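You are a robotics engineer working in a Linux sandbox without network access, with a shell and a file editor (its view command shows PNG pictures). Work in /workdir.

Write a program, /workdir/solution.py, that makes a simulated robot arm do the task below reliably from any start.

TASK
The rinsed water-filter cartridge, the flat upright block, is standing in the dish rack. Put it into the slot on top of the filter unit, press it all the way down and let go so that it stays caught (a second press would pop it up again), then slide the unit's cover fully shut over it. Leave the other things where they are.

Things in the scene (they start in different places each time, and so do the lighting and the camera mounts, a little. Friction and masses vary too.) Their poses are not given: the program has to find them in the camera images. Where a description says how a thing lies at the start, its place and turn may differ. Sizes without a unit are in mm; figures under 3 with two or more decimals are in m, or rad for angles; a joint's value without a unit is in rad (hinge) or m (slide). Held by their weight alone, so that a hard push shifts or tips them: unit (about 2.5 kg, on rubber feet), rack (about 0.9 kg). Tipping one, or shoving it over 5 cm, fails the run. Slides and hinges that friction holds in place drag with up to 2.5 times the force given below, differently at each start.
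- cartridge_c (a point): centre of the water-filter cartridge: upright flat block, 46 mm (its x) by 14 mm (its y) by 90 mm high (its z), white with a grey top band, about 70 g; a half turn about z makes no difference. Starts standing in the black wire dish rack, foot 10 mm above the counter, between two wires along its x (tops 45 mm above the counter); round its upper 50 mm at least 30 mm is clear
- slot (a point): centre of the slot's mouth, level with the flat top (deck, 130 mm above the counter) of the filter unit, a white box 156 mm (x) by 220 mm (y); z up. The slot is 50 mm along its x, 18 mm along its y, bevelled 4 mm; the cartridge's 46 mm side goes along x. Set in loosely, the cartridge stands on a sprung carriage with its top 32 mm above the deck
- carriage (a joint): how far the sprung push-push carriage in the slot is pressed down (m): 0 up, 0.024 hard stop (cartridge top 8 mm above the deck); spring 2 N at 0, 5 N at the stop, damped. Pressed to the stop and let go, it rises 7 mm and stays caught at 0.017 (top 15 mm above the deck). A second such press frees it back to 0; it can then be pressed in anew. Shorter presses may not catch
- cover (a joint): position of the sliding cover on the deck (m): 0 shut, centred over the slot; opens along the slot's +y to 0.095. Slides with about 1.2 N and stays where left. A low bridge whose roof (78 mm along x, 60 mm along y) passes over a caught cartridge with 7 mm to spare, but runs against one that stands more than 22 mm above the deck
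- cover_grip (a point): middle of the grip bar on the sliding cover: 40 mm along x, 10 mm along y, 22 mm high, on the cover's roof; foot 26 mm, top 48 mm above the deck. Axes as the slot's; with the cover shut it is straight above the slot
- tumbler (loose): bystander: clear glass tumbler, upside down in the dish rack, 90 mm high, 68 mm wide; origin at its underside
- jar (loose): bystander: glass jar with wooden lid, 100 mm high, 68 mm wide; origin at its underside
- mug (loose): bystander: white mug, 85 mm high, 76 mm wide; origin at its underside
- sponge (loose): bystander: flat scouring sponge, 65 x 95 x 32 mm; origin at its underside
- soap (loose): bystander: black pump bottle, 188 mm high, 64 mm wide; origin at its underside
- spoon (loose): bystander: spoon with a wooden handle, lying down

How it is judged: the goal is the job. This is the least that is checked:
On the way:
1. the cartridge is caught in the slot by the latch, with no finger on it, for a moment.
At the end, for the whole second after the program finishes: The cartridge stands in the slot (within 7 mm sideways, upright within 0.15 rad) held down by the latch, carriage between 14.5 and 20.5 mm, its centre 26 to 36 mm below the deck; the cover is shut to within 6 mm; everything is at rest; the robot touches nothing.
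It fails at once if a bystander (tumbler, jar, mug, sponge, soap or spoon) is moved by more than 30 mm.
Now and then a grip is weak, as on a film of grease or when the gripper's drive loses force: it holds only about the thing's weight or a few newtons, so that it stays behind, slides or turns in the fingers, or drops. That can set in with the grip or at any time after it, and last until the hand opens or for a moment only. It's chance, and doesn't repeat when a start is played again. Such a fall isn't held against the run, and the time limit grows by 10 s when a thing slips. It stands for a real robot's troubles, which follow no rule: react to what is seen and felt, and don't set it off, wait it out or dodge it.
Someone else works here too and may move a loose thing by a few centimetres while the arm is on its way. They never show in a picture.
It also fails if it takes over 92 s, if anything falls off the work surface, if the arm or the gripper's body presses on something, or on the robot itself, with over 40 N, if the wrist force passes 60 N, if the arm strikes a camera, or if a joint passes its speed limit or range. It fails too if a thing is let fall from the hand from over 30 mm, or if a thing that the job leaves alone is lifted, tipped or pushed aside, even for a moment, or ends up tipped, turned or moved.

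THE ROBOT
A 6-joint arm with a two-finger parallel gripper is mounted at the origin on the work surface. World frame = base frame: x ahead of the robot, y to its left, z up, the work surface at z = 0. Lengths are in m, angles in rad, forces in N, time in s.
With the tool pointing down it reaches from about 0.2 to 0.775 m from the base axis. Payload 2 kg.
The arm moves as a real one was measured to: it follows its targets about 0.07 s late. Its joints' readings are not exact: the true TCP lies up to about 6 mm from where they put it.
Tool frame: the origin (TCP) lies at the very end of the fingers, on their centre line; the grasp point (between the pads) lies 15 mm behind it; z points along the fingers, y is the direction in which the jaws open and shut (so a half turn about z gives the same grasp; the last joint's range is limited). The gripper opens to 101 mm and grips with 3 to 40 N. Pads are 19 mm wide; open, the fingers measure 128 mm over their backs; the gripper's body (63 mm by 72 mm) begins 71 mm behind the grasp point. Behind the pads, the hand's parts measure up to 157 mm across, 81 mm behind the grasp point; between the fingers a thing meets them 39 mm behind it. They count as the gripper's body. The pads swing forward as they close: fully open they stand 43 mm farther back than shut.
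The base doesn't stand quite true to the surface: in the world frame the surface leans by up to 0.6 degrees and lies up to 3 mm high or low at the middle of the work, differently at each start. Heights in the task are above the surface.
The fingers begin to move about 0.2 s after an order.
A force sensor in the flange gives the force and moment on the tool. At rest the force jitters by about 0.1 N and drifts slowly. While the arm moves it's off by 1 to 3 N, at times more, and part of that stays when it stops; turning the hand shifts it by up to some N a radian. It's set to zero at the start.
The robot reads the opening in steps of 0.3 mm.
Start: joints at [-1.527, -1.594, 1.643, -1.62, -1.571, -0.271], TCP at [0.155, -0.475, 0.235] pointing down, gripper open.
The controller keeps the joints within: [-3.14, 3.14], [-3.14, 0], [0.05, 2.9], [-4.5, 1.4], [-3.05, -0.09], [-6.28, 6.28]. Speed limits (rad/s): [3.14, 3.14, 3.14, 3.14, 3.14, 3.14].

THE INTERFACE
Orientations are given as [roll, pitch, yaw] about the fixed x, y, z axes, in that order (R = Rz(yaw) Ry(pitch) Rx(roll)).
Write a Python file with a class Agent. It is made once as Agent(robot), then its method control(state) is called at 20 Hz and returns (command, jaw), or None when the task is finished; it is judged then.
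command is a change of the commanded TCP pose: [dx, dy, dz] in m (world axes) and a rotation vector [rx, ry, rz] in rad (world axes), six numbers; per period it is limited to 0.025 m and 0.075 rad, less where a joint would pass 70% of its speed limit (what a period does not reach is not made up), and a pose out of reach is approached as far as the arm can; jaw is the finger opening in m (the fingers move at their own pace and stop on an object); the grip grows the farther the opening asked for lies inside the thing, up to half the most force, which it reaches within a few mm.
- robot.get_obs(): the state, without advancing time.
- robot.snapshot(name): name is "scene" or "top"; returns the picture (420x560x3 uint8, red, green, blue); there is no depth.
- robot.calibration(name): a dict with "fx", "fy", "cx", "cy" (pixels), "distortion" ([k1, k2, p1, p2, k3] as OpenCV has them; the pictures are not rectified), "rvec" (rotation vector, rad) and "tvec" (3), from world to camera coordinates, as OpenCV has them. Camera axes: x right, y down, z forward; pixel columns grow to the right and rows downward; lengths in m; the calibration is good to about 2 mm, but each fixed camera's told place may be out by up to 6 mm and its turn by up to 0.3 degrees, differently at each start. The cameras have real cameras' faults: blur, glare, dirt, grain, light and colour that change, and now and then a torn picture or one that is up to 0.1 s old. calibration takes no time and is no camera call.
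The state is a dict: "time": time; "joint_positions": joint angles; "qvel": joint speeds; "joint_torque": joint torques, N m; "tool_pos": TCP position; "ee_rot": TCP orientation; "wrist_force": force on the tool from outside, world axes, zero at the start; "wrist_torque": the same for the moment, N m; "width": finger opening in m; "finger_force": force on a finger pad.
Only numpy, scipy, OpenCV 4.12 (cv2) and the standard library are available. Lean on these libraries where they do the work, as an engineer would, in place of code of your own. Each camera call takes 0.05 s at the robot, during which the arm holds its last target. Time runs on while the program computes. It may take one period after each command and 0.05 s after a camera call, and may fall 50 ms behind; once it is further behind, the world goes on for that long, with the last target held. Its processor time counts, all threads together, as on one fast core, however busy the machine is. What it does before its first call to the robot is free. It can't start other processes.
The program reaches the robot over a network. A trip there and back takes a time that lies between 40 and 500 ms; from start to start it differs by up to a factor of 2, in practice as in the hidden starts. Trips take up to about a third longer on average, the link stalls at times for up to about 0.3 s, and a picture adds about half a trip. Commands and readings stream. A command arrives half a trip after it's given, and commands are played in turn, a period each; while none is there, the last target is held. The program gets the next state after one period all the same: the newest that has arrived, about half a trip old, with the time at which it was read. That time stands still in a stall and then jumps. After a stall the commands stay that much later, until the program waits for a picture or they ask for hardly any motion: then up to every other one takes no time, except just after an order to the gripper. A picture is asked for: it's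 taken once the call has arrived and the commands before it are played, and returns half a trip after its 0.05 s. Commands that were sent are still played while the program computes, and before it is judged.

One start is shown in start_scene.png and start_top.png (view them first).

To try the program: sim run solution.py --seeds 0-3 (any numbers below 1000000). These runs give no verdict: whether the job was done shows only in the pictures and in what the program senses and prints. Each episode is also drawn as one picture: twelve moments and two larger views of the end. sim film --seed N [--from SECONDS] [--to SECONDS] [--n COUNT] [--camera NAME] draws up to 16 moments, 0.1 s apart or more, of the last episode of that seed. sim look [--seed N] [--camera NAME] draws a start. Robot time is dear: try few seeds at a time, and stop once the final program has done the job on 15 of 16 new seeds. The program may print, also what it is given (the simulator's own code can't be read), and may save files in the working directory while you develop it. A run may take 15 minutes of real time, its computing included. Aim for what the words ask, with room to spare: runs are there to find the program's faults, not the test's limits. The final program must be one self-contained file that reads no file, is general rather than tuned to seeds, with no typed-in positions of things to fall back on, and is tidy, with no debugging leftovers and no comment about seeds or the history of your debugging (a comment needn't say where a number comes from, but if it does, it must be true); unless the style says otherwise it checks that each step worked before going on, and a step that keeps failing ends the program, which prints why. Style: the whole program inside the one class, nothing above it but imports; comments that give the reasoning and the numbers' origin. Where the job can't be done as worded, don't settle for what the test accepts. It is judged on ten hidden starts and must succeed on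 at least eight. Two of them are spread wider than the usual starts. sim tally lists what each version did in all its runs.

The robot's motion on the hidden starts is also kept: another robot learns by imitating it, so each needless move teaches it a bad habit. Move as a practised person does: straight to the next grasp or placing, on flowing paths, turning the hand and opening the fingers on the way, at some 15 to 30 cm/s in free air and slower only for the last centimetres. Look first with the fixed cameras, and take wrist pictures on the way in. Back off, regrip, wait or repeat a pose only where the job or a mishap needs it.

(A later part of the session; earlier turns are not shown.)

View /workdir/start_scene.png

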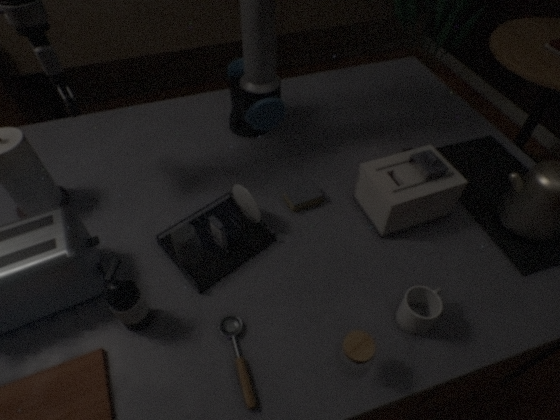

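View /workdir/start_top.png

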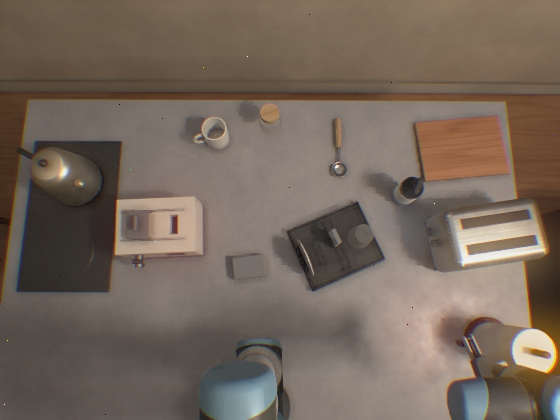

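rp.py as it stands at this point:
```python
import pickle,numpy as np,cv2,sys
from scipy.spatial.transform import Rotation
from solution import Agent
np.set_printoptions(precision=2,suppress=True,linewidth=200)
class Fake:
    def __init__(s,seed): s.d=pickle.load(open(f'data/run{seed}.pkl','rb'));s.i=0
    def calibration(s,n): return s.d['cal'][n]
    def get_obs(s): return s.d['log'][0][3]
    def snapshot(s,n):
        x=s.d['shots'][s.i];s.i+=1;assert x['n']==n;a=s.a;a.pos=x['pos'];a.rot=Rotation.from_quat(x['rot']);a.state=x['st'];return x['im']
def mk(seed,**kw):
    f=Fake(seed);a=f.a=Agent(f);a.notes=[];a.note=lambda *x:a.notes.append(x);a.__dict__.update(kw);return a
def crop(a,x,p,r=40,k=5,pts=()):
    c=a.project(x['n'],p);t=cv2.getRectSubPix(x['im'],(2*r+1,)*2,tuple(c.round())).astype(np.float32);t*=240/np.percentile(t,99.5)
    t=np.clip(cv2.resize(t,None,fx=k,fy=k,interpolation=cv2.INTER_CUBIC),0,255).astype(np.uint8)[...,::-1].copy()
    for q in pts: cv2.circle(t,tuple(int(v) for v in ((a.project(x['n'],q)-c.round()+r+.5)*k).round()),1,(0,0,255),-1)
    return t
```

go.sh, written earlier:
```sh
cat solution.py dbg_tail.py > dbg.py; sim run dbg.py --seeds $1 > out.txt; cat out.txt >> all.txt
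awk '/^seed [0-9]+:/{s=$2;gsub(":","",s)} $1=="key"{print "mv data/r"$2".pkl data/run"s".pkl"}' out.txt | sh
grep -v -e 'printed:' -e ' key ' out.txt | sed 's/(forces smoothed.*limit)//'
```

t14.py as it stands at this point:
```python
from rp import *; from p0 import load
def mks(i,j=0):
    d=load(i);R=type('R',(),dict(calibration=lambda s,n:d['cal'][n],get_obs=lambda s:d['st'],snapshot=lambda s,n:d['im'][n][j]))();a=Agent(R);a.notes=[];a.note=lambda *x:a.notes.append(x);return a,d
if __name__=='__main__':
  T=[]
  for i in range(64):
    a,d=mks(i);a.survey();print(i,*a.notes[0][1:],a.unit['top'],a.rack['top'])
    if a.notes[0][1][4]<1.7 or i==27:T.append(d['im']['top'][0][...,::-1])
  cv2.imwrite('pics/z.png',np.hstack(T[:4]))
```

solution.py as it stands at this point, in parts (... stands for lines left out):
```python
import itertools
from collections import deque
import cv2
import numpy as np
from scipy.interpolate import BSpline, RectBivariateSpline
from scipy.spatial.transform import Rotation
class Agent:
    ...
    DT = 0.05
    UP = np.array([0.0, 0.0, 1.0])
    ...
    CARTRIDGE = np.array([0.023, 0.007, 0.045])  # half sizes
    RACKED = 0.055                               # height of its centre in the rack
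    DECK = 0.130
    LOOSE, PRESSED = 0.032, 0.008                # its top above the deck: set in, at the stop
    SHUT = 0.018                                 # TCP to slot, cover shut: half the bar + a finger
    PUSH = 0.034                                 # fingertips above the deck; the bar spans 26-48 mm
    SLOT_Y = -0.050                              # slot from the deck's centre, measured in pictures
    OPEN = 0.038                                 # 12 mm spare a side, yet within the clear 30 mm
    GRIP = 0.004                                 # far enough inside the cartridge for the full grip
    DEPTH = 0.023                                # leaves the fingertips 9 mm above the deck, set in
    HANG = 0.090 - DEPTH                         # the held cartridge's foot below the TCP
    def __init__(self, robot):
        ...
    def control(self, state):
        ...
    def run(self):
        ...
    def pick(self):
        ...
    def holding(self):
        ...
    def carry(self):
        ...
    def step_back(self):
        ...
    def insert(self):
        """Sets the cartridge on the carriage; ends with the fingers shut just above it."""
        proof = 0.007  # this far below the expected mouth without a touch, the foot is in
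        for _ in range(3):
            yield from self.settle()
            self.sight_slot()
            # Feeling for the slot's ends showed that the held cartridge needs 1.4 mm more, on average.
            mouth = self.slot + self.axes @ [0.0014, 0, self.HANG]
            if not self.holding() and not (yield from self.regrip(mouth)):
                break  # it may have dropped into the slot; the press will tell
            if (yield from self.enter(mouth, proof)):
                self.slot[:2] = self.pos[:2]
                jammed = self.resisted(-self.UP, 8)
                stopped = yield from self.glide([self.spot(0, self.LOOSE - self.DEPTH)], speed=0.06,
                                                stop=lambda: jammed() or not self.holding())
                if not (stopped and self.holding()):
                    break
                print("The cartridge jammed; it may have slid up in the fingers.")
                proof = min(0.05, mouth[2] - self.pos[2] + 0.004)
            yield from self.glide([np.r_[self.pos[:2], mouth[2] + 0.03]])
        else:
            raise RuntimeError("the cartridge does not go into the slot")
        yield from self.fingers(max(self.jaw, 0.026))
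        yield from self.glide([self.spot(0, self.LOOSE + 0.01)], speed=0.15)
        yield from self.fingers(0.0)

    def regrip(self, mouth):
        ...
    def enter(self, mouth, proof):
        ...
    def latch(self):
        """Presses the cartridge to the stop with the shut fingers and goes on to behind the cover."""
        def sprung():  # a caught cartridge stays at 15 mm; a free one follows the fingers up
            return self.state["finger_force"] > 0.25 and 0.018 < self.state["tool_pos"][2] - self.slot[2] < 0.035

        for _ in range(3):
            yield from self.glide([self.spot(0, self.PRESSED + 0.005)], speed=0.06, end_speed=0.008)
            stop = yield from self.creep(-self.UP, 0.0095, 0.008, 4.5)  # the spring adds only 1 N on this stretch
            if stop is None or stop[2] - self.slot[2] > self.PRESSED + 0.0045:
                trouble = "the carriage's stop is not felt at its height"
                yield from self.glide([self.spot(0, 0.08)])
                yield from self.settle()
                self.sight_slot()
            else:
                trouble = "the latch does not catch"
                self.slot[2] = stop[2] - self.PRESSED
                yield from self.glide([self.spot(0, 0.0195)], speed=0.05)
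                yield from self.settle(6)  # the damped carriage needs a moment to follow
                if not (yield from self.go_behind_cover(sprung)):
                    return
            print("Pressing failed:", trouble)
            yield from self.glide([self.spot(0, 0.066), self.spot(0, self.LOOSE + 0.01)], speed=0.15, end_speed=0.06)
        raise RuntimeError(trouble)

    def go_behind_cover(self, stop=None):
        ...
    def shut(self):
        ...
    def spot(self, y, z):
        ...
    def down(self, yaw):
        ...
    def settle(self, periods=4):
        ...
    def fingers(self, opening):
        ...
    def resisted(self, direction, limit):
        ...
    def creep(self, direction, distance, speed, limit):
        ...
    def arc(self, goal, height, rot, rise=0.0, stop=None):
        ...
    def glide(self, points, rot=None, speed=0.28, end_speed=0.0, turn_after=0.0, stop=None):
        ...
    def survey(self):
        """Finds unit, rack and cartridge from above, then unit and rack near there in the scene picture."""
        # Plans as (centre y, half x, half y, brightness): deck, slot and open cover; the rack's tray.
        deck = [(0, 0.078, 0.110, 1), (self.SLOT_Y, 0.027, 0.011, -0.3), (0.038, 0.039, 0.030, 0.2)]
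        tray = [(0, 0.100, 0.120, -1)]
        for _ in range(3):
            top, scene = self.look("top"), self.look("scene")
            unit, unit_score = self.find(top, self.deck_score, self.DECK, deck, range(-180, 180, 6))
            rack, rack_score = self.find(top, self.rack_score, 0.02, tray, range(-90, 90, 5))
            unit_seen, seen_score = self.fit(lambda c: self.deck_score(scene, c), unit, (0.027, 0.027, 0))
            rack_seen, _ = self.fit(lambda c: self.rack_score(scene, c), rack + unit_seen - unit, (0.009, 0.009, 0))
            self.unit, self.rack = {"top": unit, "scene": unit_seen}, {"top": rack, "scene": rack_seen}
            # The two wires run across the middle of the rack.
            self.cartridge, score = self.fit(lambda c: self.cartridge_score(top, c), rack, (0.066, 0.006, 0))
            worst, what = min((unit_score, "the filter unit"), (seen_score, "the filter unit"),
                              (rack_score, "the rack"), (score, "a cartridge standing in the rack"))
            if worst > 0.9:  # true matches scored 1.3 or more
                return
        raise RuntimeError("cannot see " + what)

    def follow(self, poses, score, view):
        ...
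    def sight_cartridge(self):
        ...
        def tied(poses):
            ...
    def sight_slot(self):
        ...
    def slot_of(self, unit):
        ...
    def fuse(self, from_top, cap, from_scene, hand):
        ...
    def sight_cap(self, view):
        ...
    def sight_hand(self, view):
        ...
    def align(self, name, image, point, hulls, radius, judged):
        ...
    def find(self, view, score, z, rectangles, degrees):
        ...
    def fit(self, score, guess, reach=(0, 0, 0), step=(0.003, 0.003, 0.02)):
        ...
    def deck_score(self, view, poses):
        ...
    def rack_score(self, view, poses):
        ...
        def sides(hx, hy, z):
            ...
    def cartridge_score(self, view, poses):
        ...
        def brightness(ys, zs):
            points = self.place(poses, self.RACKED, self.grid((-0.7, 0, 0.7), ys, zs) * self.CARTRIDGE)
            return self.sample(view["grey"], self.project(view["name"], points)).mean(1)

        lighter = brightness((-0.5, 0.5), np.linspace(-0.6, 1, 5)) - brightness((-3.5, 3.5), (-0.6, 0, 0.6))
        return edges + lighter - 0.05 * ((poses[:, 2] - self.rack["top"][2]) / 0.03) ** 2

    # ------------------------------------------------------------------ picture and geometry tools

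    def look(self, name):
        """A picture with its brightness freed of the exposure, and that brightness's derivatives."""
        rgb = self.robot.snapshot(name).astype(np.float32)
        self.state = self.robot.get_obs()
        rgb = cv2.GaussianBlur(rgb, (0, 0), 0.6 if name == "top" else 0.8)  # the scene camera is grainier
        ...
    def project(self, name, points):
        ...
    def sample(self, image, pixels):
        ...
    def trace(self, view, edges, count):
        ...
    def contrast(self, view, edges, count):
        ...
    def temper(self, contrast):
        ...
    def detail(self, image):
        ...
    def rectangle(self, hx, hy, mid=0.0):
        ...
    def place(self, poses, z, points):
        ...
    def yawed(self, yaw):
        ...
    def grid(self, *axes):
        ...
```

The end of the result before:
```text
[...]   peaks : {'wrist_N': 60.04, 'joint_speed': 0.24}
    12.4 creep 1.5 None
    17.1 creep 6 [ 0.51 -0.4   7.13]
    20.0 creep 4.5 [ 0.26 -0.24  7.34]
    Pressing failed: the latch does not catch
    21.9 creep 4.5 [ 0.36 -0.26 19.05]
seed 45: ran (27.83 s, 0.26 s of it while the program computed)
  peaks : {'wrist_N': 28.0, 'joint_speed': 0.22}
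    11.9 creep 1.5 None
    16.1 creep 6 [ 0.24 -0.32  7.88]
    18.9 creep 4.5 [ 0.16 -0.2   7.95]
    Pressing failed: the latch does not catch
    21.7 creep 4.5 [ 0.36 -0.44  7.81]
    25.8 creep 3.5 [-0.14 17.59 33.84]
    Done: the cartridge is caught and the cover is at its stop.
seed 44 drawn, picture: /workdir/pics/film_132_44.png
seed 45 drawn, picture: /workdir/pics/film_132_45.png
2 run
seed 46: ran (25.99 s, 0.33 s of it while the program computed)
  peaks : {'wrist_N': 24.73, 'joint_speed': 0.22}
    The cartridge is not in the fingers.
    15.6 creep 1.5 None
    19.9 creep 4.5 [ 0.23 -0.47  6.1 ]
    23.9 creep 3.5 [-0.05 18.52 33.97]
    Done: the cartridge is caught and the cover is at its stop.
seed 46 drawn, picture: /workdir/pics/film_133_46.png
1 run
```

```bash
cd /workdir; (cat tail0.py inj.py; echo MODE=4; cat <<'E'
B3=Agent
class Agent(B3):
    def control(s,st):
        o=B3.control(s,st)
        if st['time']>20.3 and st['time']<23:print(s.tag[6:],'%.2f'%st['time'],(s.pos-s.slot)@s.axes*1e3,(st['tool_pos']-s.slot)@s.axes*1e3,st['wrist_force'],round(st['finger_force'],1))
        return o
E
) > dbg_tail.py; sh go.sh 44; cp tail0.py dbg_tail.py
```

```text
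seed 44: stopped at 21.86 s: the force at the wrist passed 60 N (21.86 s, 0.26 s of it while the program computed)
  peaks : {'wrist_N': 60.21, 'joint_speed': 0.24}
    12.4 creep 1.5 None
    16.9 creep 6 [ 0.38 -0.3   7.26]
    19.8 creep 4.5 [ 0.19 -0.17  7.39]
    latch/settle 20.31 [ 0.   0.  19.5] [-0.   -0.01 12.88] [-3.82 -0.93  0.02] 0.3
    latch/settle 20.35 [ 0.   0.  19.5] [ 0.   -0.01 14.74] [-3.15 -0.91 -0.28] 0.0
    latch/settle 20.39 [ 0.   0.  19.5] [ 0.02  0.   16.55] [-3.24 -0.29 -0.81] 0.0
    latch/settle 20.43 [ 0.   0.  19.5] [ 0.04 -0.02 17.86] [-3.34 -0.24  0.16] 0.2
    Pressing failed: the latch does not catch
    latch/glide 20.51 [ 0.   0.  20.2] [ 0.11 -0.09 19.55] [-3.44 -0.47  1.07] 0.7
    latch/glide 20.57 [ 0.    0.   22.23] [ 0.11 -0.08 19.71] [-3.69 -0.34  1.27] 0.8
    latch/glide 20.62 [ 0.   -0.   25.63] [ 0.08 -0.07 19.69] [-3.5  -0.67  0.87] 0.8
    latch/glide 20.67 [ 0.   0.  30.4] [ 0.07 -0.06 19.66] [-3.39 -0.56  1.19] 0.8
    latch/glide 20.72 [-0.    0.   36.54] [ 0.08 -0.05 19.66] [-3.39 -0.65  1.31] 0.8
    latch/glide 20.76 [ 0.    0.   43.63] [ 0.07 -0.05 19.65] [-3.28 -0.79  1.19] 0.8
    latch/glide 20.82 [ 0.   0.  49.9] [ 0.02 -0.03 19.77] [-3.16 -0.92  0.82] 0.6
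    latch/glide 20.87 [ 0.    0.   45.54] [-0.02  0.02 20.48] [-2.84 -0.97 -0.45] 0.2
    latch/glide 20.88 [ 0.  0. 42.] [-0.04  0.04 20.95] [-2.7  -0.75 -0.3 ] 0.1
    latch/glide 20.92 [ 0.    0.   39.16] [-0.12  0.07 22.32] [-3.16 -0.54 -0.47] 0.0
    latch/glide 20.97 [-0.   -0.   36.32] [-0.15  0.1  25.56] [-2.97 -1.38 -1.52] 0.0
    latch/glide 21.00 [ 0.    0.   33.48] [-0.14  0.1  28.52] [-2.41 -1.5  -1.32] 0.0
    latch/glide 21.10 [ 0.    0.   30.64] [-0.06  0.05 40.73] [-3.25 -1.04  0.1 ] 0.0
    latch/glide 21.17 [ 0.    0.   27.79] [ 0.44 -0.25 47.75] [-2.79 -0.45  3.58] 0.0
    latch/glide 21.21 [ 0.    0.   24.95] [ 0.56 -0.31 46.82] [-3.03 -1.05  1.19] 0.0
    latch/glide 21.23 [ 0.    0.   22.11] [ 0.45 -0.24 45.74] [-2.72 -0.47  1.38] 0.0
    latch/glide 21.27 [ 0.    0.   19.27] [ 0.15 -0.05 42.13] [-2.81 -0.99  0.68] 0.0
    latch/glide 21.33 [ 0.    0.   16.43] [ 0.01  0.   38.42] [-3.44 -1.06  0.75] 0.0
    latch/glide 21.41 [ 0.    0.   14.05] [ 0.01  0.01 34.09] [-3.25 -0.81  1.02] 0.0
    latch/glide 21.46 [ 0.  0. 13.] [ 0.01  0.01 31.24] [-3.32 -0.53  1.04] 0.0
    latch/creep/creep 21.50 [ 0.   0.  12.6] [ 0.01 -0.   28.88] [-2.71 -0.28  1.44] 0.0
    latch/creep/creep 21.56 [ 0.   0.  12.2] [ 0.01 -0.   25.55] [-4.1  -0.38  8.56] 5.1
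    latch/creep/creep 21.61 [ 0.   0.  11.8] [ 0.12 -0.09 22.95] [-3.81  0.11  4.  ] 1.8
    latch/creep/creep 21.62 [ 0.   0.  11.4] [ 0.12 -0.11 22.  ] [-3.99 -0.06  4.75] 1.8
    21.7 creep 4.5 [ 0.18 -0.14 19.31]
    latch/glide 21.68 [ 0.   0.  12.1] [ 0.18 -0.14 19.31] [-4.4   1.63 27.55] 15.1
    latch/glide 21.73 [ 0.   0.  14.2] [ 1.21 -0.92 18.53] [-8.85  2.13 46.63] 23.0
seed 44 drawn, picture: /workdir/pics/film_134_44.png
1 run
```

```bash
cd /workdir; python3 - <<'E'
t=open('solution.py').read()
def rep(a,b):
    global t
    assert a in t,a
    t=t.replace(a,b)
rep("""self.glide([self.spot(0, 0.066), self.spot(0, self.LOOSE + 0.01)], speed=0.15, end_speed=0.06)
""","""self.glide([self.spot(0, self.LOOSE + 0.01)], speed=0.15)
            yield from self.settle(24)  # a freed carriage must be all the way up before the next press
""")
rep("self.PRESSED + 0.005)], speed=0.06, end_speed=0.008)","self.PRESSED + 0.005)], speed=0.05, end_speed=0.008)")
open('solution.py','w').write(t)
E
(cat tail0.py inj.py; echo MODE=4) > dbg_tail.py; sh go.sh 44; cp tail0.py dbg_tail.py; sh go.sh 100-115 | grep -v drawn
```

```text
seed 44: ran (30.52 s, 0.28 s of it while the program computed)
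  peaks : {'wrist_N': 23.29, 'joint_speed': 0.24}
    12.4 creep 1.5 None
    16.9 creep 6 [ 0.39 -0.32  7.25]
    19.9 creep 4.5 [ 0.15 -0.14  7.45]
    Pressing failed: the latch does not catch
    24.2 creep 4.5 [ 0.35 -0.29  7.85]
    28.4 creep 3.5 [ 0.09 17.32 34.14]
    Done: the cartridge is caught and the cover is at its stop.
seed 44 drawn, picture: /workdir/pics/film_135_44.png
1 run
seed 100: ran (22.92 s, 0.3 s of it while the program computed)
  peaks : {'wrist_N': 26.2, 'joint_speed': 0.28}
    12.4 creep 1.5 None
    16.8 creep 4.5 [ 0.14 -0.4   7.41]
    20.8 creep 3.5 [ 0.05 18.2  33.85]
    Done: the cartridge is caught and the cover is at its stop.
seed 101: ran (22.97 s, 0.3 s of it while the program computed)
  peaks : {'wrist_N': 26.98, 'joint_speed': 0.33}
    12.0 creep 1.5 None
    16.9 creep 4.5 [0.19 0.02 5.22]
    20.8 creep 3.5 [-0.08 19.64 34.18]
    Done: the cartridge is caught and the cover is at its stop.
seed 102: ran (22.76 s, 0.32 s of it while the program computed)
  peaks : {'wrist_N': 25.14, 'joint_speed': 0.29}; upsets: ['unit was moved 26 mm at 9.3 s']
    12.0 creep 1.5 None
    16.6 creep 4.5 [ 0.18 -0.21  5.04]
    20.7 creep 3.5 [-0.14 17.89 33.65]
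    Done: the cartridge is caught and the cover is at its stop.
seed 103: ran (26.51 s, 0.4 s of it while the program computed)
  peaks : {'wrist_N': 21.05, 'joint_speed': 0.22}; upsets: ['unit was moved 18 mm at 12.2 s']
    The cartridge is not in the fingers.
    15.3 creep 1.5 None
    20.2 creep 4.5 [0.2  0.01 5.45]
    24.4 creep 3.5 [ 0.05 17.67 33.99]
    Done: the cartridge is caught and the cover is at its stop.
seed 104: ran (22.19 s, 0.32 s of it while the program computed)
  peaks : {'wrist_N': 36.72, 'joint_speed': 0.27}
    11.7 creep 1.5 None
    16.1 creep 4.5 [ 0.1  -0.03  6.37]
    20.1 creep 3.5 [-0.16 19.08 33.75]
    Done: the cartridge is caught and the cover is at its stop.
seed 105: ran (3.39 s, 0.43 s of it while the program computed)
  peaks : {'wrist_N': 0.03, 'joint_speed': 0.0}
    Giving up: cannot see a cartridge standing in the rack
seed 106: ran (20.47 s, 0.29 s of it while the program computed)
  peaks : {'wrist_N': 21.23, 'joint_speed': 0.23}
    10.0 creep 1.5 None
    14.4 creep 4.5 [0.31 0.08 7.84]
    18.4 creep 3.5 [-0.01 17.86 33.92]
    Done: the cartridge is caught and the cover is at its stop.
seed 107: ran (22.53 s, 0.31 s of it while the program computed)
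  peaks : {'wrist_N': 27.89, 'joint_speed': 0.26}
    11.9 creep 1.5 None
    16.3 creep 4.5 [ 0.09 -0.2   6.72]
    20.4 creep 3.5 [-0.05 19.56 33.93]
    Done: the cartridge is caught and the cover is at its stop.
seed 108: ran (23.32 s, 0.26 s of it while the program computed)
  peaks : {'wrist_N': 19.32, 'joint_speed': 0.31}; upsets: ['unit was moved 27 mm at 9.7 s']
    12.7 creep 1.5 None
    17.1 creep 4.5 [ 0.23 -0.25  8.73]
    21.2 creep 3.5 [-0.1  17.94 33.79]
    Done: the cartridge is caught and the cover is at its stop.
seed 109: ran (24.57 s, 0.3 s of it while the program computed)
  peaks : {'wrist_N': 33.88, 'joint_speed': 0.21}
    11.5 creep 1.5 [ 1.45  0.03 63.25]
    The cartridge met the rim.
    13.7 creep 1.5 None
    18.3 creep 4.5 [0.38 0.04 5.96]
    22.3 creep 3.5 [ 0.04 19.22 34.24]
    Done: the cartridge is caught and the cover is at its stop.
seed 110: ran (26.29 s, 0.42 s of it while the program computed)
  peaks : {'wrist_N': 25.21, 'joint_speed': 0.21}
    10.5 creep 1.5 [ 1.55 -0.01 67.63]
    The cartridge met the rim.
    12.0 creep 1.5 [-1.57 -0.   67.61]
    The cartridge met the rim.
    13.2 creep 1.5 [ 4.49 -0.01 67.55]
    The cartridge met the rim.
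    14.3 creep 1.5 [ 1.46  3.01 67.73]
    The cartridge met the rim.
    16.1 creep 1.5 None
    20.2 creep 4.5 [0.36 0.03 8.94]
    24.2 creep 3.5 [-0.22 18.03 33.95]
    Done: the cartridge is caught and the cover is at its stop.
seed 111: ran (26.85 s, 0.39 s of it while the program computed)
  peaks : {'wrist_N': 20.51, 'joint_speed': 0.28}
    The cartridge is not in the fingers.
    13.6 creep 1.5 [ 1.42  0.02 67.88]
    The cartridge met the rim.
    14.9 creep 1.5 [-1.47 -0.05 67.82]
    The cartridge met the rim.
    16.7 creep 1.5 None
    20.7 creep 4.5 [ 0.13 -0.28  9.34]
    24.8 creep 3.5 [ 0.28 17.21 34.01]
    Done: the cartridge is caught and the cover is at its stop.
seed 112: ran (23.48 s, 0.32 s of it while the program computed)
  peaks : {'wrist_N': 23.06, 'joint_speed': 0.24}
    12.5 creep 1.5 None
    17.3 creep 4.5 [ 0.25 -0.19  6.13]
    21.3 creep 3.5 [-0.03 18.41 34.02]
    Done: the cartridge is caught and the cover is at its stop.
seed 113: ran (23.08 s, 0.29 s of it while the program computed)
  peaks : {'wrist_N': 23.17, 'joint_speed': 0.27}
    12.1 creep 1.5 None
    16.8 creep 4.5 [ 0.36 -0.25  8.03]
    20.9 creep 3.5 [ 0.05 17.82 33.86]
    Done: the cartridge is caught and the cover is at its stop.
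seed 114: ran (21.07 s, 0.31 s of it while the program computed)
  peaks : {'wrist_N': 31.59, 'joint_speed': 0.24}
    10.4 creep 1.5 None
    14.8 creep 4.5 [ 0.17 -0.08  5.98]
    18.9 creep 3.5 [-0.05 19.28 34.13]
    Done: the cartridge is caught and the cover is at its stop.
seed 115: ran (20.33 s, 0.27 s of it while the program computed)
  peaks : {'wrist_N': 26.61, 'joint_speed': 0.32}
    10.3 creep 1.5 None
    14.5 creep 4.5 [ 0.12 -0.    6.89]
    18.3 creep 3.5 [-0.03 19.92 34.13]
    Done: the cartridge is caught and the cover is at its stop.
16 run
```

```bash
cd /workdir; cat > ends.py <<'E'
import cv2,glob,sys,numpy as np,os
T=[]
for s in range(int(sys.argv[1]),int(sys.argv[1])+16):
    f=max(glob.glob(f'pics/film_*_{s}.png'),key=os.path.getmtime,default=None)
    t=cv2.resize(cv2.imread(f)[780:1040,660:1130],None,fx=1,fy=1) if f else np.zeros((260,470,3),np.uint8);t=cv2.convertScaleAbs(t,alpha=115/max(1,np.median(t)));cv2.putText(t,str(s),(3,15),0,.5,(0,255,0));T.append(t)
cv2.imwrite('pics/ends.png',np.vstack([np.hstack(T[i:i+4]) for i in range(0,16,4)]))
E
python3 ends.py 100; cat > t15.py <<'E'
from rp import *
a=mk(105);f=a.fit;R=[];a.fit=lambda *x:(R.append(f(*x)),R[-1])[1]
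try:a.survey()
except RuntimeError:pass
print(R[-3:],a.rack);S=a.robot.d['shots'];C=a.grid(*[(-1,1)]*3)*a.CARTRIDGE;p=np.r_[a.rack['top'][:2],.04]
cv2.imwrite('pics/z.png',np.hstack([crop(a,S[4],p,55,6,a.place(a.cartridge[None],.055,C)[0]),crop(a,S[5],p,55,6)]))
for s in range(100,116):
    if s==105:continue
    a=mk(s);a.survey();S=a.robot.d['shots'];a.robot.i=[i for i,x in enumerate(S) if x['n']=='top'][-1];v=a.look('top');w=a.look('scene')
    k,q=a.fit(lambda c:a.rack_score(v,c),a.rack['top']);k2,q2=a.fit(lambda c:a.rack_score(w,c),a.rack['scene']);print(s,(k-a.rack['top'])*1e3,round(q,1),(k2-a.rack['scene'])*1e3,'empty',round(a.fit(lambda c:a.cartridge_score(v,c),k,(.066,.006,0))[1],2))
E
python3 t15.py
```

View /workdir/pics/z.png

View /workdir/pics/ends.png

```text
[(array([ 0.51, -0.25,  0.03]), np.float32(2.0416293)), (array([0.57, 0.26, 0.03]), np.float32(2.160481)), (array([0.56, 0.27, 0.  ]), np.float64(0.7841201485849798))] {'top': array([0.59, 0.26, 0.01]), 'scene': array([0.57, 0.26, 0.03])}
100 [0.19 0.19 3.75] 2.9 [ 0.19  0.56 -2.5 ] empty 0.37
101 [ 0.19 -0.19 -3.75] 3.5 [-0.38 -0.19  3.75] empty 0.26
102 [ 0.19  0.   -1.25] 2.9 [  0.75   0.75 -11.25] empty 0.33
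103 [ 0.56  0.   -1.25] 3.1 [0.   0.19 6.25] empty 0.42
104 [0.   0.56 5.  ] 3.4 [  0.37   2.44 -15.  ] empty 0.57
106 [ 0.   -0.19  0.  ] 3.5 [ -0.94  -0.94 -12.5 ] empty 0.29
107 [ 0.19 -0.19  1.25] 3.4 [ -0.75   0.19 -13.75] empty 0.16
108 [0. 0. 0.] 2.6 [-0.19  0.19 -2.5 ] empty 0.38
109 [ 0.   -0.19  0.  ] 3.7 [ 0.19 -0.37  1.25] empty 0.27
110 [0.19 0.   0.  ] 3.9 [-0.19 -0.19  1.25] empty 0.37
111 [ 0.19  0.38 -1.25] 3.2 [-0.19  0.   -2.5 ] empty 0.14
112 [ 0.   -0.19 -0.  ] 3.3 [ 0.   -0.75  8.75] empty 0.37
113 [-0.38  0.19 -1.25] 3.0 [  0.56  -0.38 -10.  ] empty 0.05
114 [0.   0.19 0.  ] 3.7 [  0.38  -1.69 -10.  ] empty 0.43
115 [ 0.19 -1.31 10.  ] 2.4 [-0.38  0.56 12.5 ] empty 0.12
```

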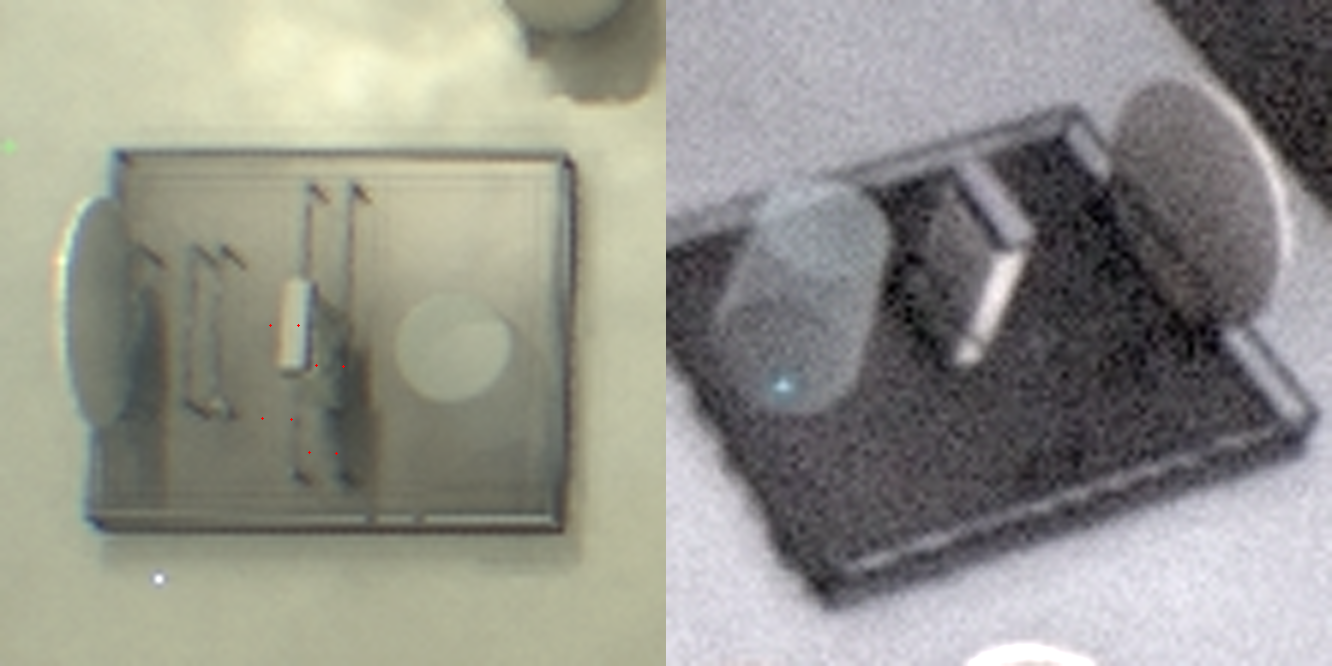

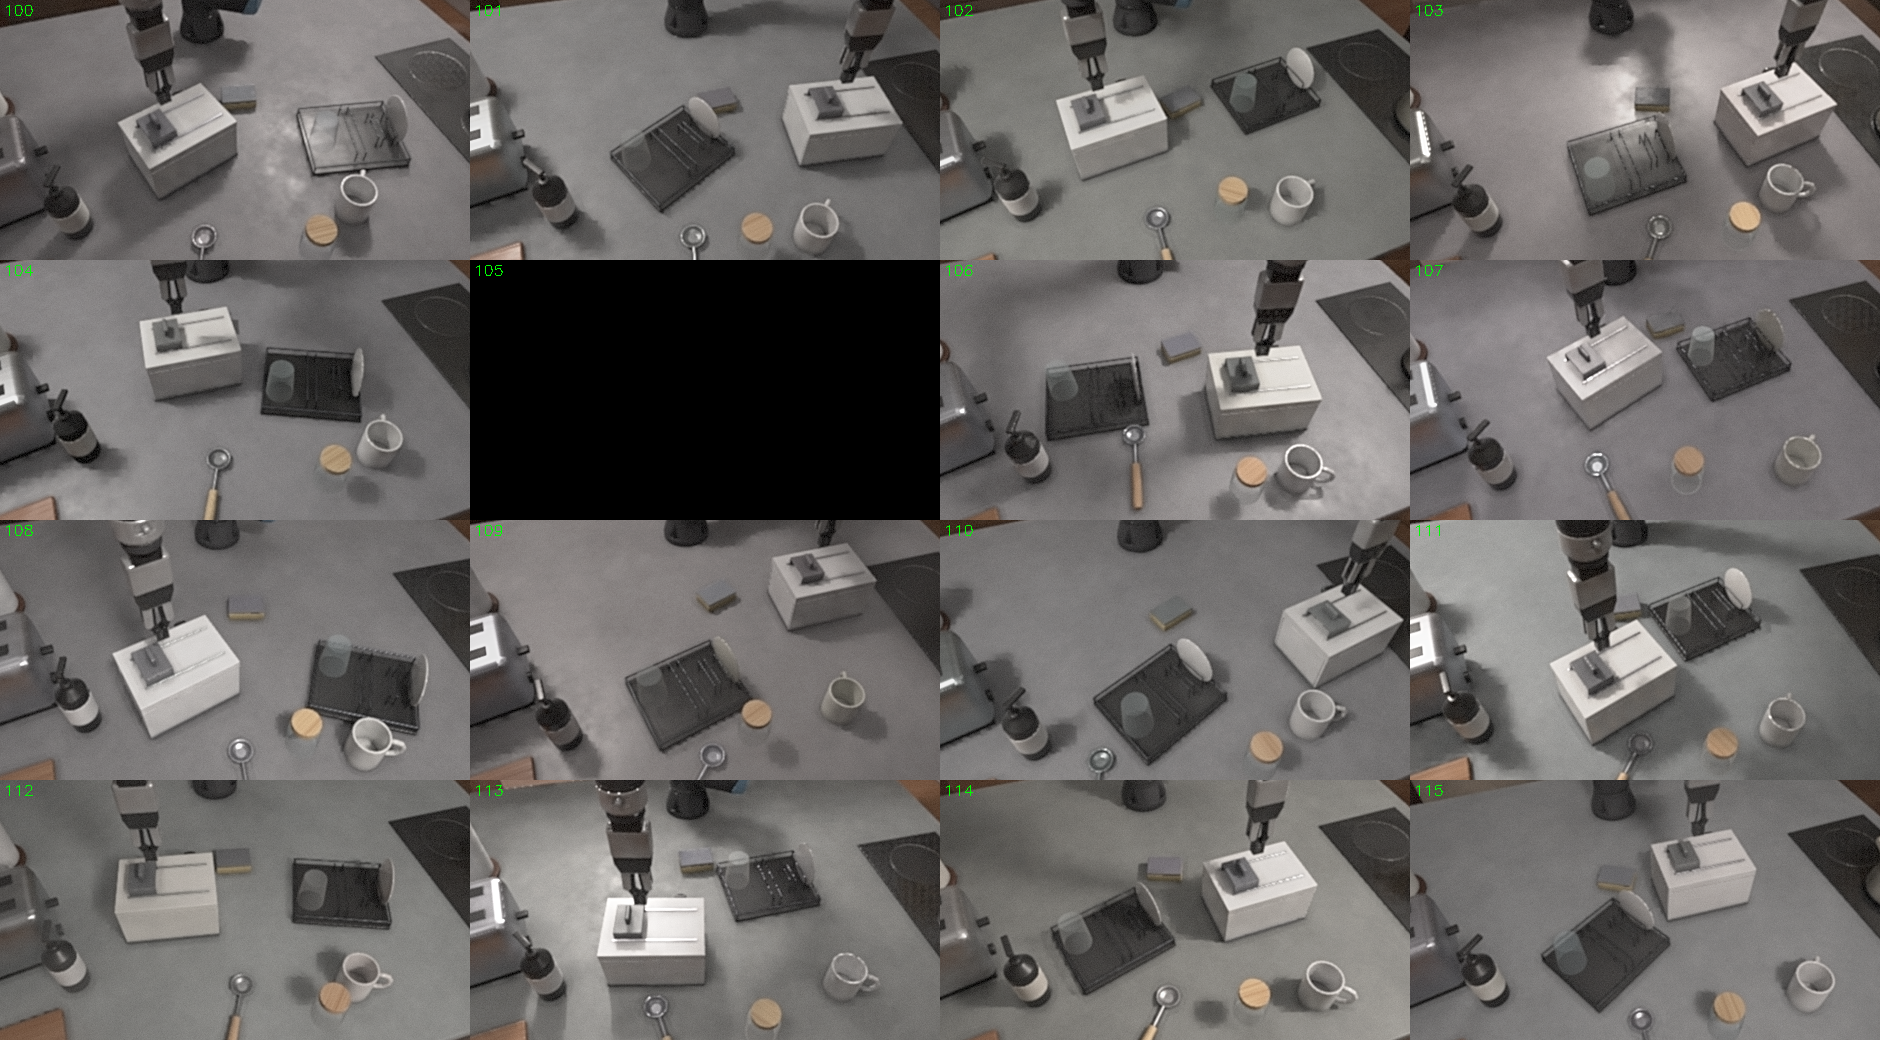

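```bash
cd /workdir; python3 - <<'E'
t=open('solution.py').read()
def rep(a,b):
    global t
    assert a in t,a
    t=t.replace(a,b)
rep("""            self.cartridge, score = self.fit(lambda c: self.cartridge_score(top, c), rack, (0.066, 0.006, 0))
""","""            fits = [self.fit(lambda c: self.cartridge_score(top, c), rack, (0.066, 0.006, 0))]
            if fits[0][1] < 1.5:
                fits.append(self.fit(lambda c: self.top_face_score(top, c), rack, (0.066, 0.006, 0)))
            self.cartridge, score = max(fits, key=lambda found: found[1])
""")
rep("""    # ------------------------------------------------------------------ picture and""",'''    def top_face_score(self, view, poses):
        """On a glaring tray only the cartridge's top face still stands out."""
        face = self.place(poses, self.RACKED + self.CARTRIDGE[2], self.rectangle(*self.CARTRIDGE[:2]))
        return self.contrast(view, face, 8)[0].mean(1)

    # ------------------------------------------------------------------ picture and''')
rep("# true matches scored 1.3 or more","# clear matches score about 2 or more, an empty rack about 0.5")
open('solution.py','w').write(t)
E
cat > t16.py <<'E'
from t14 import *
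O=[]
for i in list(range(64))+[105]:
    a=mks(i)[0] if i<64 else mk(i);a.survey();a.robot.i=0;v=a.look('top');k=a.rack['top']
    (c,q),(c2,q2)=[a.fit(lambda c:f(v,c),k,(.066,.006,0)) for f in(a.cartridge_score,a.top_face_score)]
    if q<2.1:print(i,round(q,2),round(q2,2),(c2-c)*1e3,(a.cartridge-k)@a.yawed(k[2])*1e3)
for s in range(106,116):
    a=mk(s);a.survey();S=a.robot.d['shots'];a.robot.i=[i for i,x in enumerate(S) if x['n']=='top'][-1];v=a.look('top');print(round(a.fit(lambda c:a.top_face_score(v,c),a.rack['top'],(.066,.006,0))[1],2),end=' ')
E
python3 t16.py; sh go.sh 105
```

```text
13 1.38 1.65 [ -0.94  -1.69 -16.25] [-3.84  2.06 -8.75]
19 1.81 1.62 [-1.92  1.46 10.  ] [ 28.57  -3.45 -10.  ]
21 2.08 2.06 [-1.69 -1.69  2.5 ] [14.41  3.98  6.25]
41 2.08 1.36 [ 0.63 -0.98  2.5 ] [8.73 1.66 5.  ]
44 1.75 1.71 [-0.94 -0.56  3.75] [8.94 3.95 2.5 ]
48 2.02 1.87 [ -0.56   0.75 -33.75] [-15.51   2.03  -1.25]
58 1.99 1.31 [-2.44  0.72 71.25] [27.93 -3.76 -2.5 ]
105 0.76 1.46 [24.59 -4.26  3.75] [-9.38  2.82 -2.5 ]
0.36 0.31 0.45 0.56 0.48 0.15 0.35 0.23 0.33 0.34 seed 105: ran (26.15 s, 0.34 s of it while the program computed)
  peaks : {'wrist_N': 27.32, 'joint_speed': 0.25}; upsets: ['unit was moved 29 mm at 11.3 s']
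    11.9 creep 1.5 [ 1.35  0.04 67.77]
    The cartridge met the rim.
    15.7 creep 1.5 None
    19.7 creep 4.5 [ 0.18 -0.29  8.74]
    24.1 creep 3.5 [ 0.17 16.8  33.94]
    Done: the cartridge is caught and the cover is at its stop.
seed 105 drawn, picture: /workdir/pics/film_152_105.png
1 run
```

```bash
cd /workdir; sim run solution.py --seeds 200-215 | grep -v -e drawn -e printed: | sed 's/(forces smoothed.*limit)//'; python3 ends.py 200; sim tally | tail -5; awk 'length>120' solution.py; grep -n -i -e note -e seed solution.py
```

View /workdir/pics/ends.png

```text
seed 200: ran (22.46 s, 0.28 s of it while the program computed)
  peaks : {'wrist_N': 26.88, 'joint_speed': 0.26}
    Done: the cartridge is caught and the cover is at its stop.
seed 201: ran (23.2 s, 0.29 s of it while the program computed)
  peaks : {'wrist_N': 18.25, 'joint_speed': 0.25}
    Done: the cartridge is caught and the cover is at its stop.
seed 202: ran (23.55 s, 0.28 s of it while the program computed)
  peaks : {'wrist_N': 29.99, 'joint_speed': 0.23}
    Done: the cartridge is caught and the cover is at its stop.
seed 203: ran (23.38 s, 0.29 s of it while the program computed)
  peaks : {'wrist_N': 22.99, 'joint_speed': 0.23}
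    Done: the cartridge is caught and the cover is at its stop.
seed 204: ran (23.37 s, 0.28 s of it while the program computed)
  peaks : {'wrist_N': 22.9, 'joint_speed': 0.26}
    Done: the cartridge is caught and the cover is at its stop.
seed 205: ran (28.05 s, 0.34 s of it while the program computed)
  peaks : {'wrist_N': 33.4, 'joint_speed': 0.24}; upsets: ['unit was moved 21 mm at 11.7 s']
    The cartridge met the rim.
    Done: the cartridge is caught and the cover is at its stop.
seed 206: ran (23.72 s, 0.28 s of it while the program computed)
  peaks : {'wrist_N': 24.33, 'joint_speed': 0.24}
    Done: the cartridge is caught and the cover is at its stop.
seed 207: ran (26.15 s, 0.42 s of it while the program computed)
  peaks : {'wrist_N': 22.96, 'joint_speed': 0.24}; upsets: ['unit was moved 16 mm at 2.1 s']
    The cartridge is not in the fingers.
    Done: the cartridge is caught and the cover is at its stop.
seed 208: ran (22.66 s, 0.28 s of it while the program computed)
  peaks : {'wrist_N': 22.07, 'joint_speed': 0.27}
    Done: the cartridge is caught and the cover is at its stop.
seed 209: ran (20.49 s, 0.23 s of it while the program computed)
  peaks : {'wrist_N': 22.34, 'joint_speed': 0.22}
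    Done: the cartridge is caught and the cover is at its stop.
seed 210: ran (25.34 s, 0.26 s of it while the program computed)
  peaks : {'wrist_N': 35.36, 'joint_speed': 0.32}; upsets: ['unit was moved 23 mm at 9.8 s']
    The cartridge met the rim.
    Done: the cartridge is caught and the cover is at its stop.
seed 211: ran (27.72 s, 0.36 s of it while the program computed)
  peaks : {'wrist_N': 43.5, 'joint_speed': 0.27}; upsets: ['unit was moved 22 mm at 12.2 s']
    The cartridge met the rim.
    Done: the cartridge is caught and the cover is at its stop.
seed 212: ran (23.05 s, 0.28 s of it while the program computed)
  peaks : {'wrist_N': 31.14, 'joint_speed': 0.34}
    Done: the cartridge is caught and the cover is at its stop.
seed 213: ran (21.03 s, 0.28 s of it while the program computed)
  peaks : {'wrist_N': 23.34, 'joint_speed': 0.24}
    Done: the cartridge is caught and the cover is at its stop.
seed 214: ran (24.56 s, 0.31 s of it while the program computed)
  peaks : {'wrist_N': 26.55, 'joint_speed': 0.22}; upsets: ['unit was moved 24 mm at 9.4 s']
    The cartridge met the rim.
    Done: the cartridge is caught and the cover is at its stop.
seed 215: ran (22.72 s, 0.3 s of it while the program computed)
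  peaks : {'wrist_N': 26.34, 'joint_speed': 0.26}; upsets: ['unit was moved 25 mm at 8.8 s']
    Done: the cartridge is caught and the cover is at its stop.
16 run
version 19, dbg.py: 1 runs, on seeds 44; peak wrist force 60 N, highest fall 0 mm, largest shift of a thing to be left alone 0 mm
version 20, dbg.py: 1 runs, on seeds 44; peak wrist force 23 N, highest fall 0 mm, largest shift of a thing to be left alone 0 mm
version 21, dbg.py: 16 runs, on seeds 100-115; peak wrist force 37 N, highest fall 0 mm, largest shift of a thing to be left alone 0 mm
version 22, dbg.py: 1 runs, on seeds 105; peak wrist force 27 N, highest fall 0 mm, largest shift of a thing to be left alone 0 mm
version 23, solution.py as it stands: 16 runs, on seeds 200-215; peak wrist force 44 N, highest fall 0 mm, largest shift of a thing to be left alone 0 mm
```

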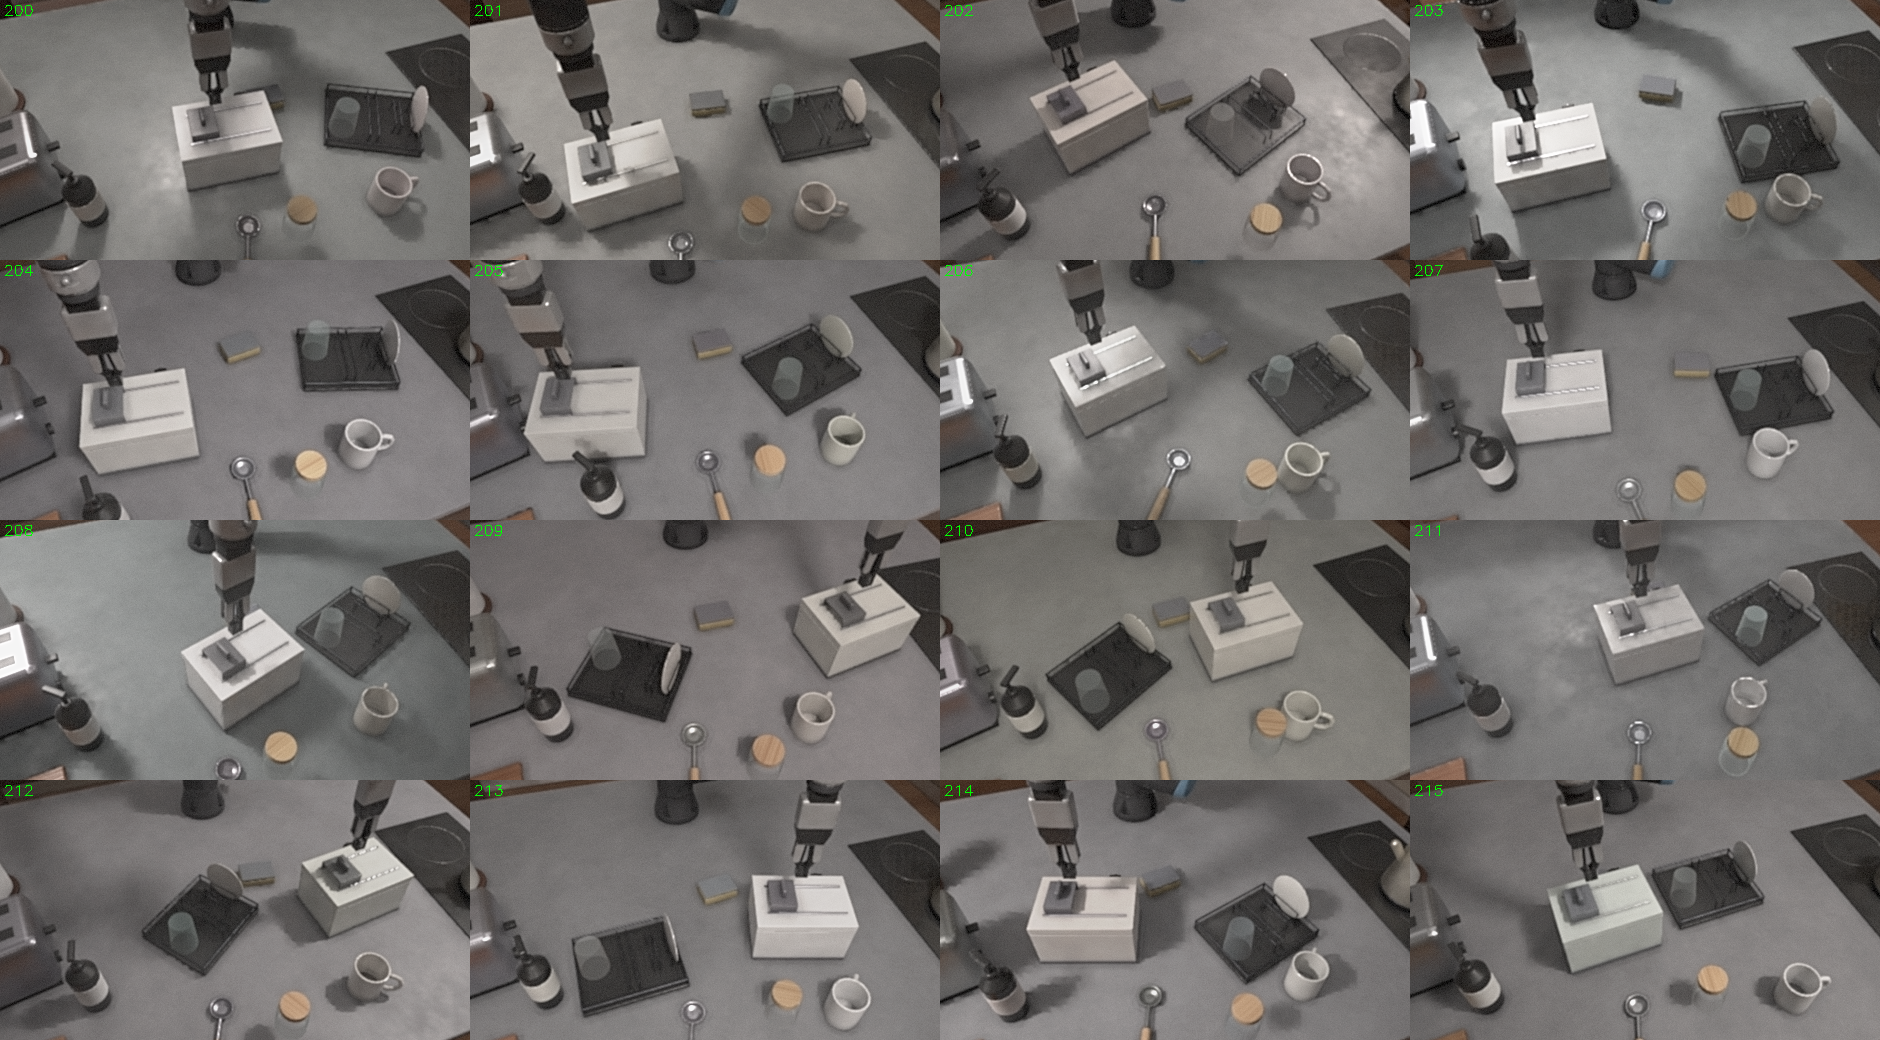

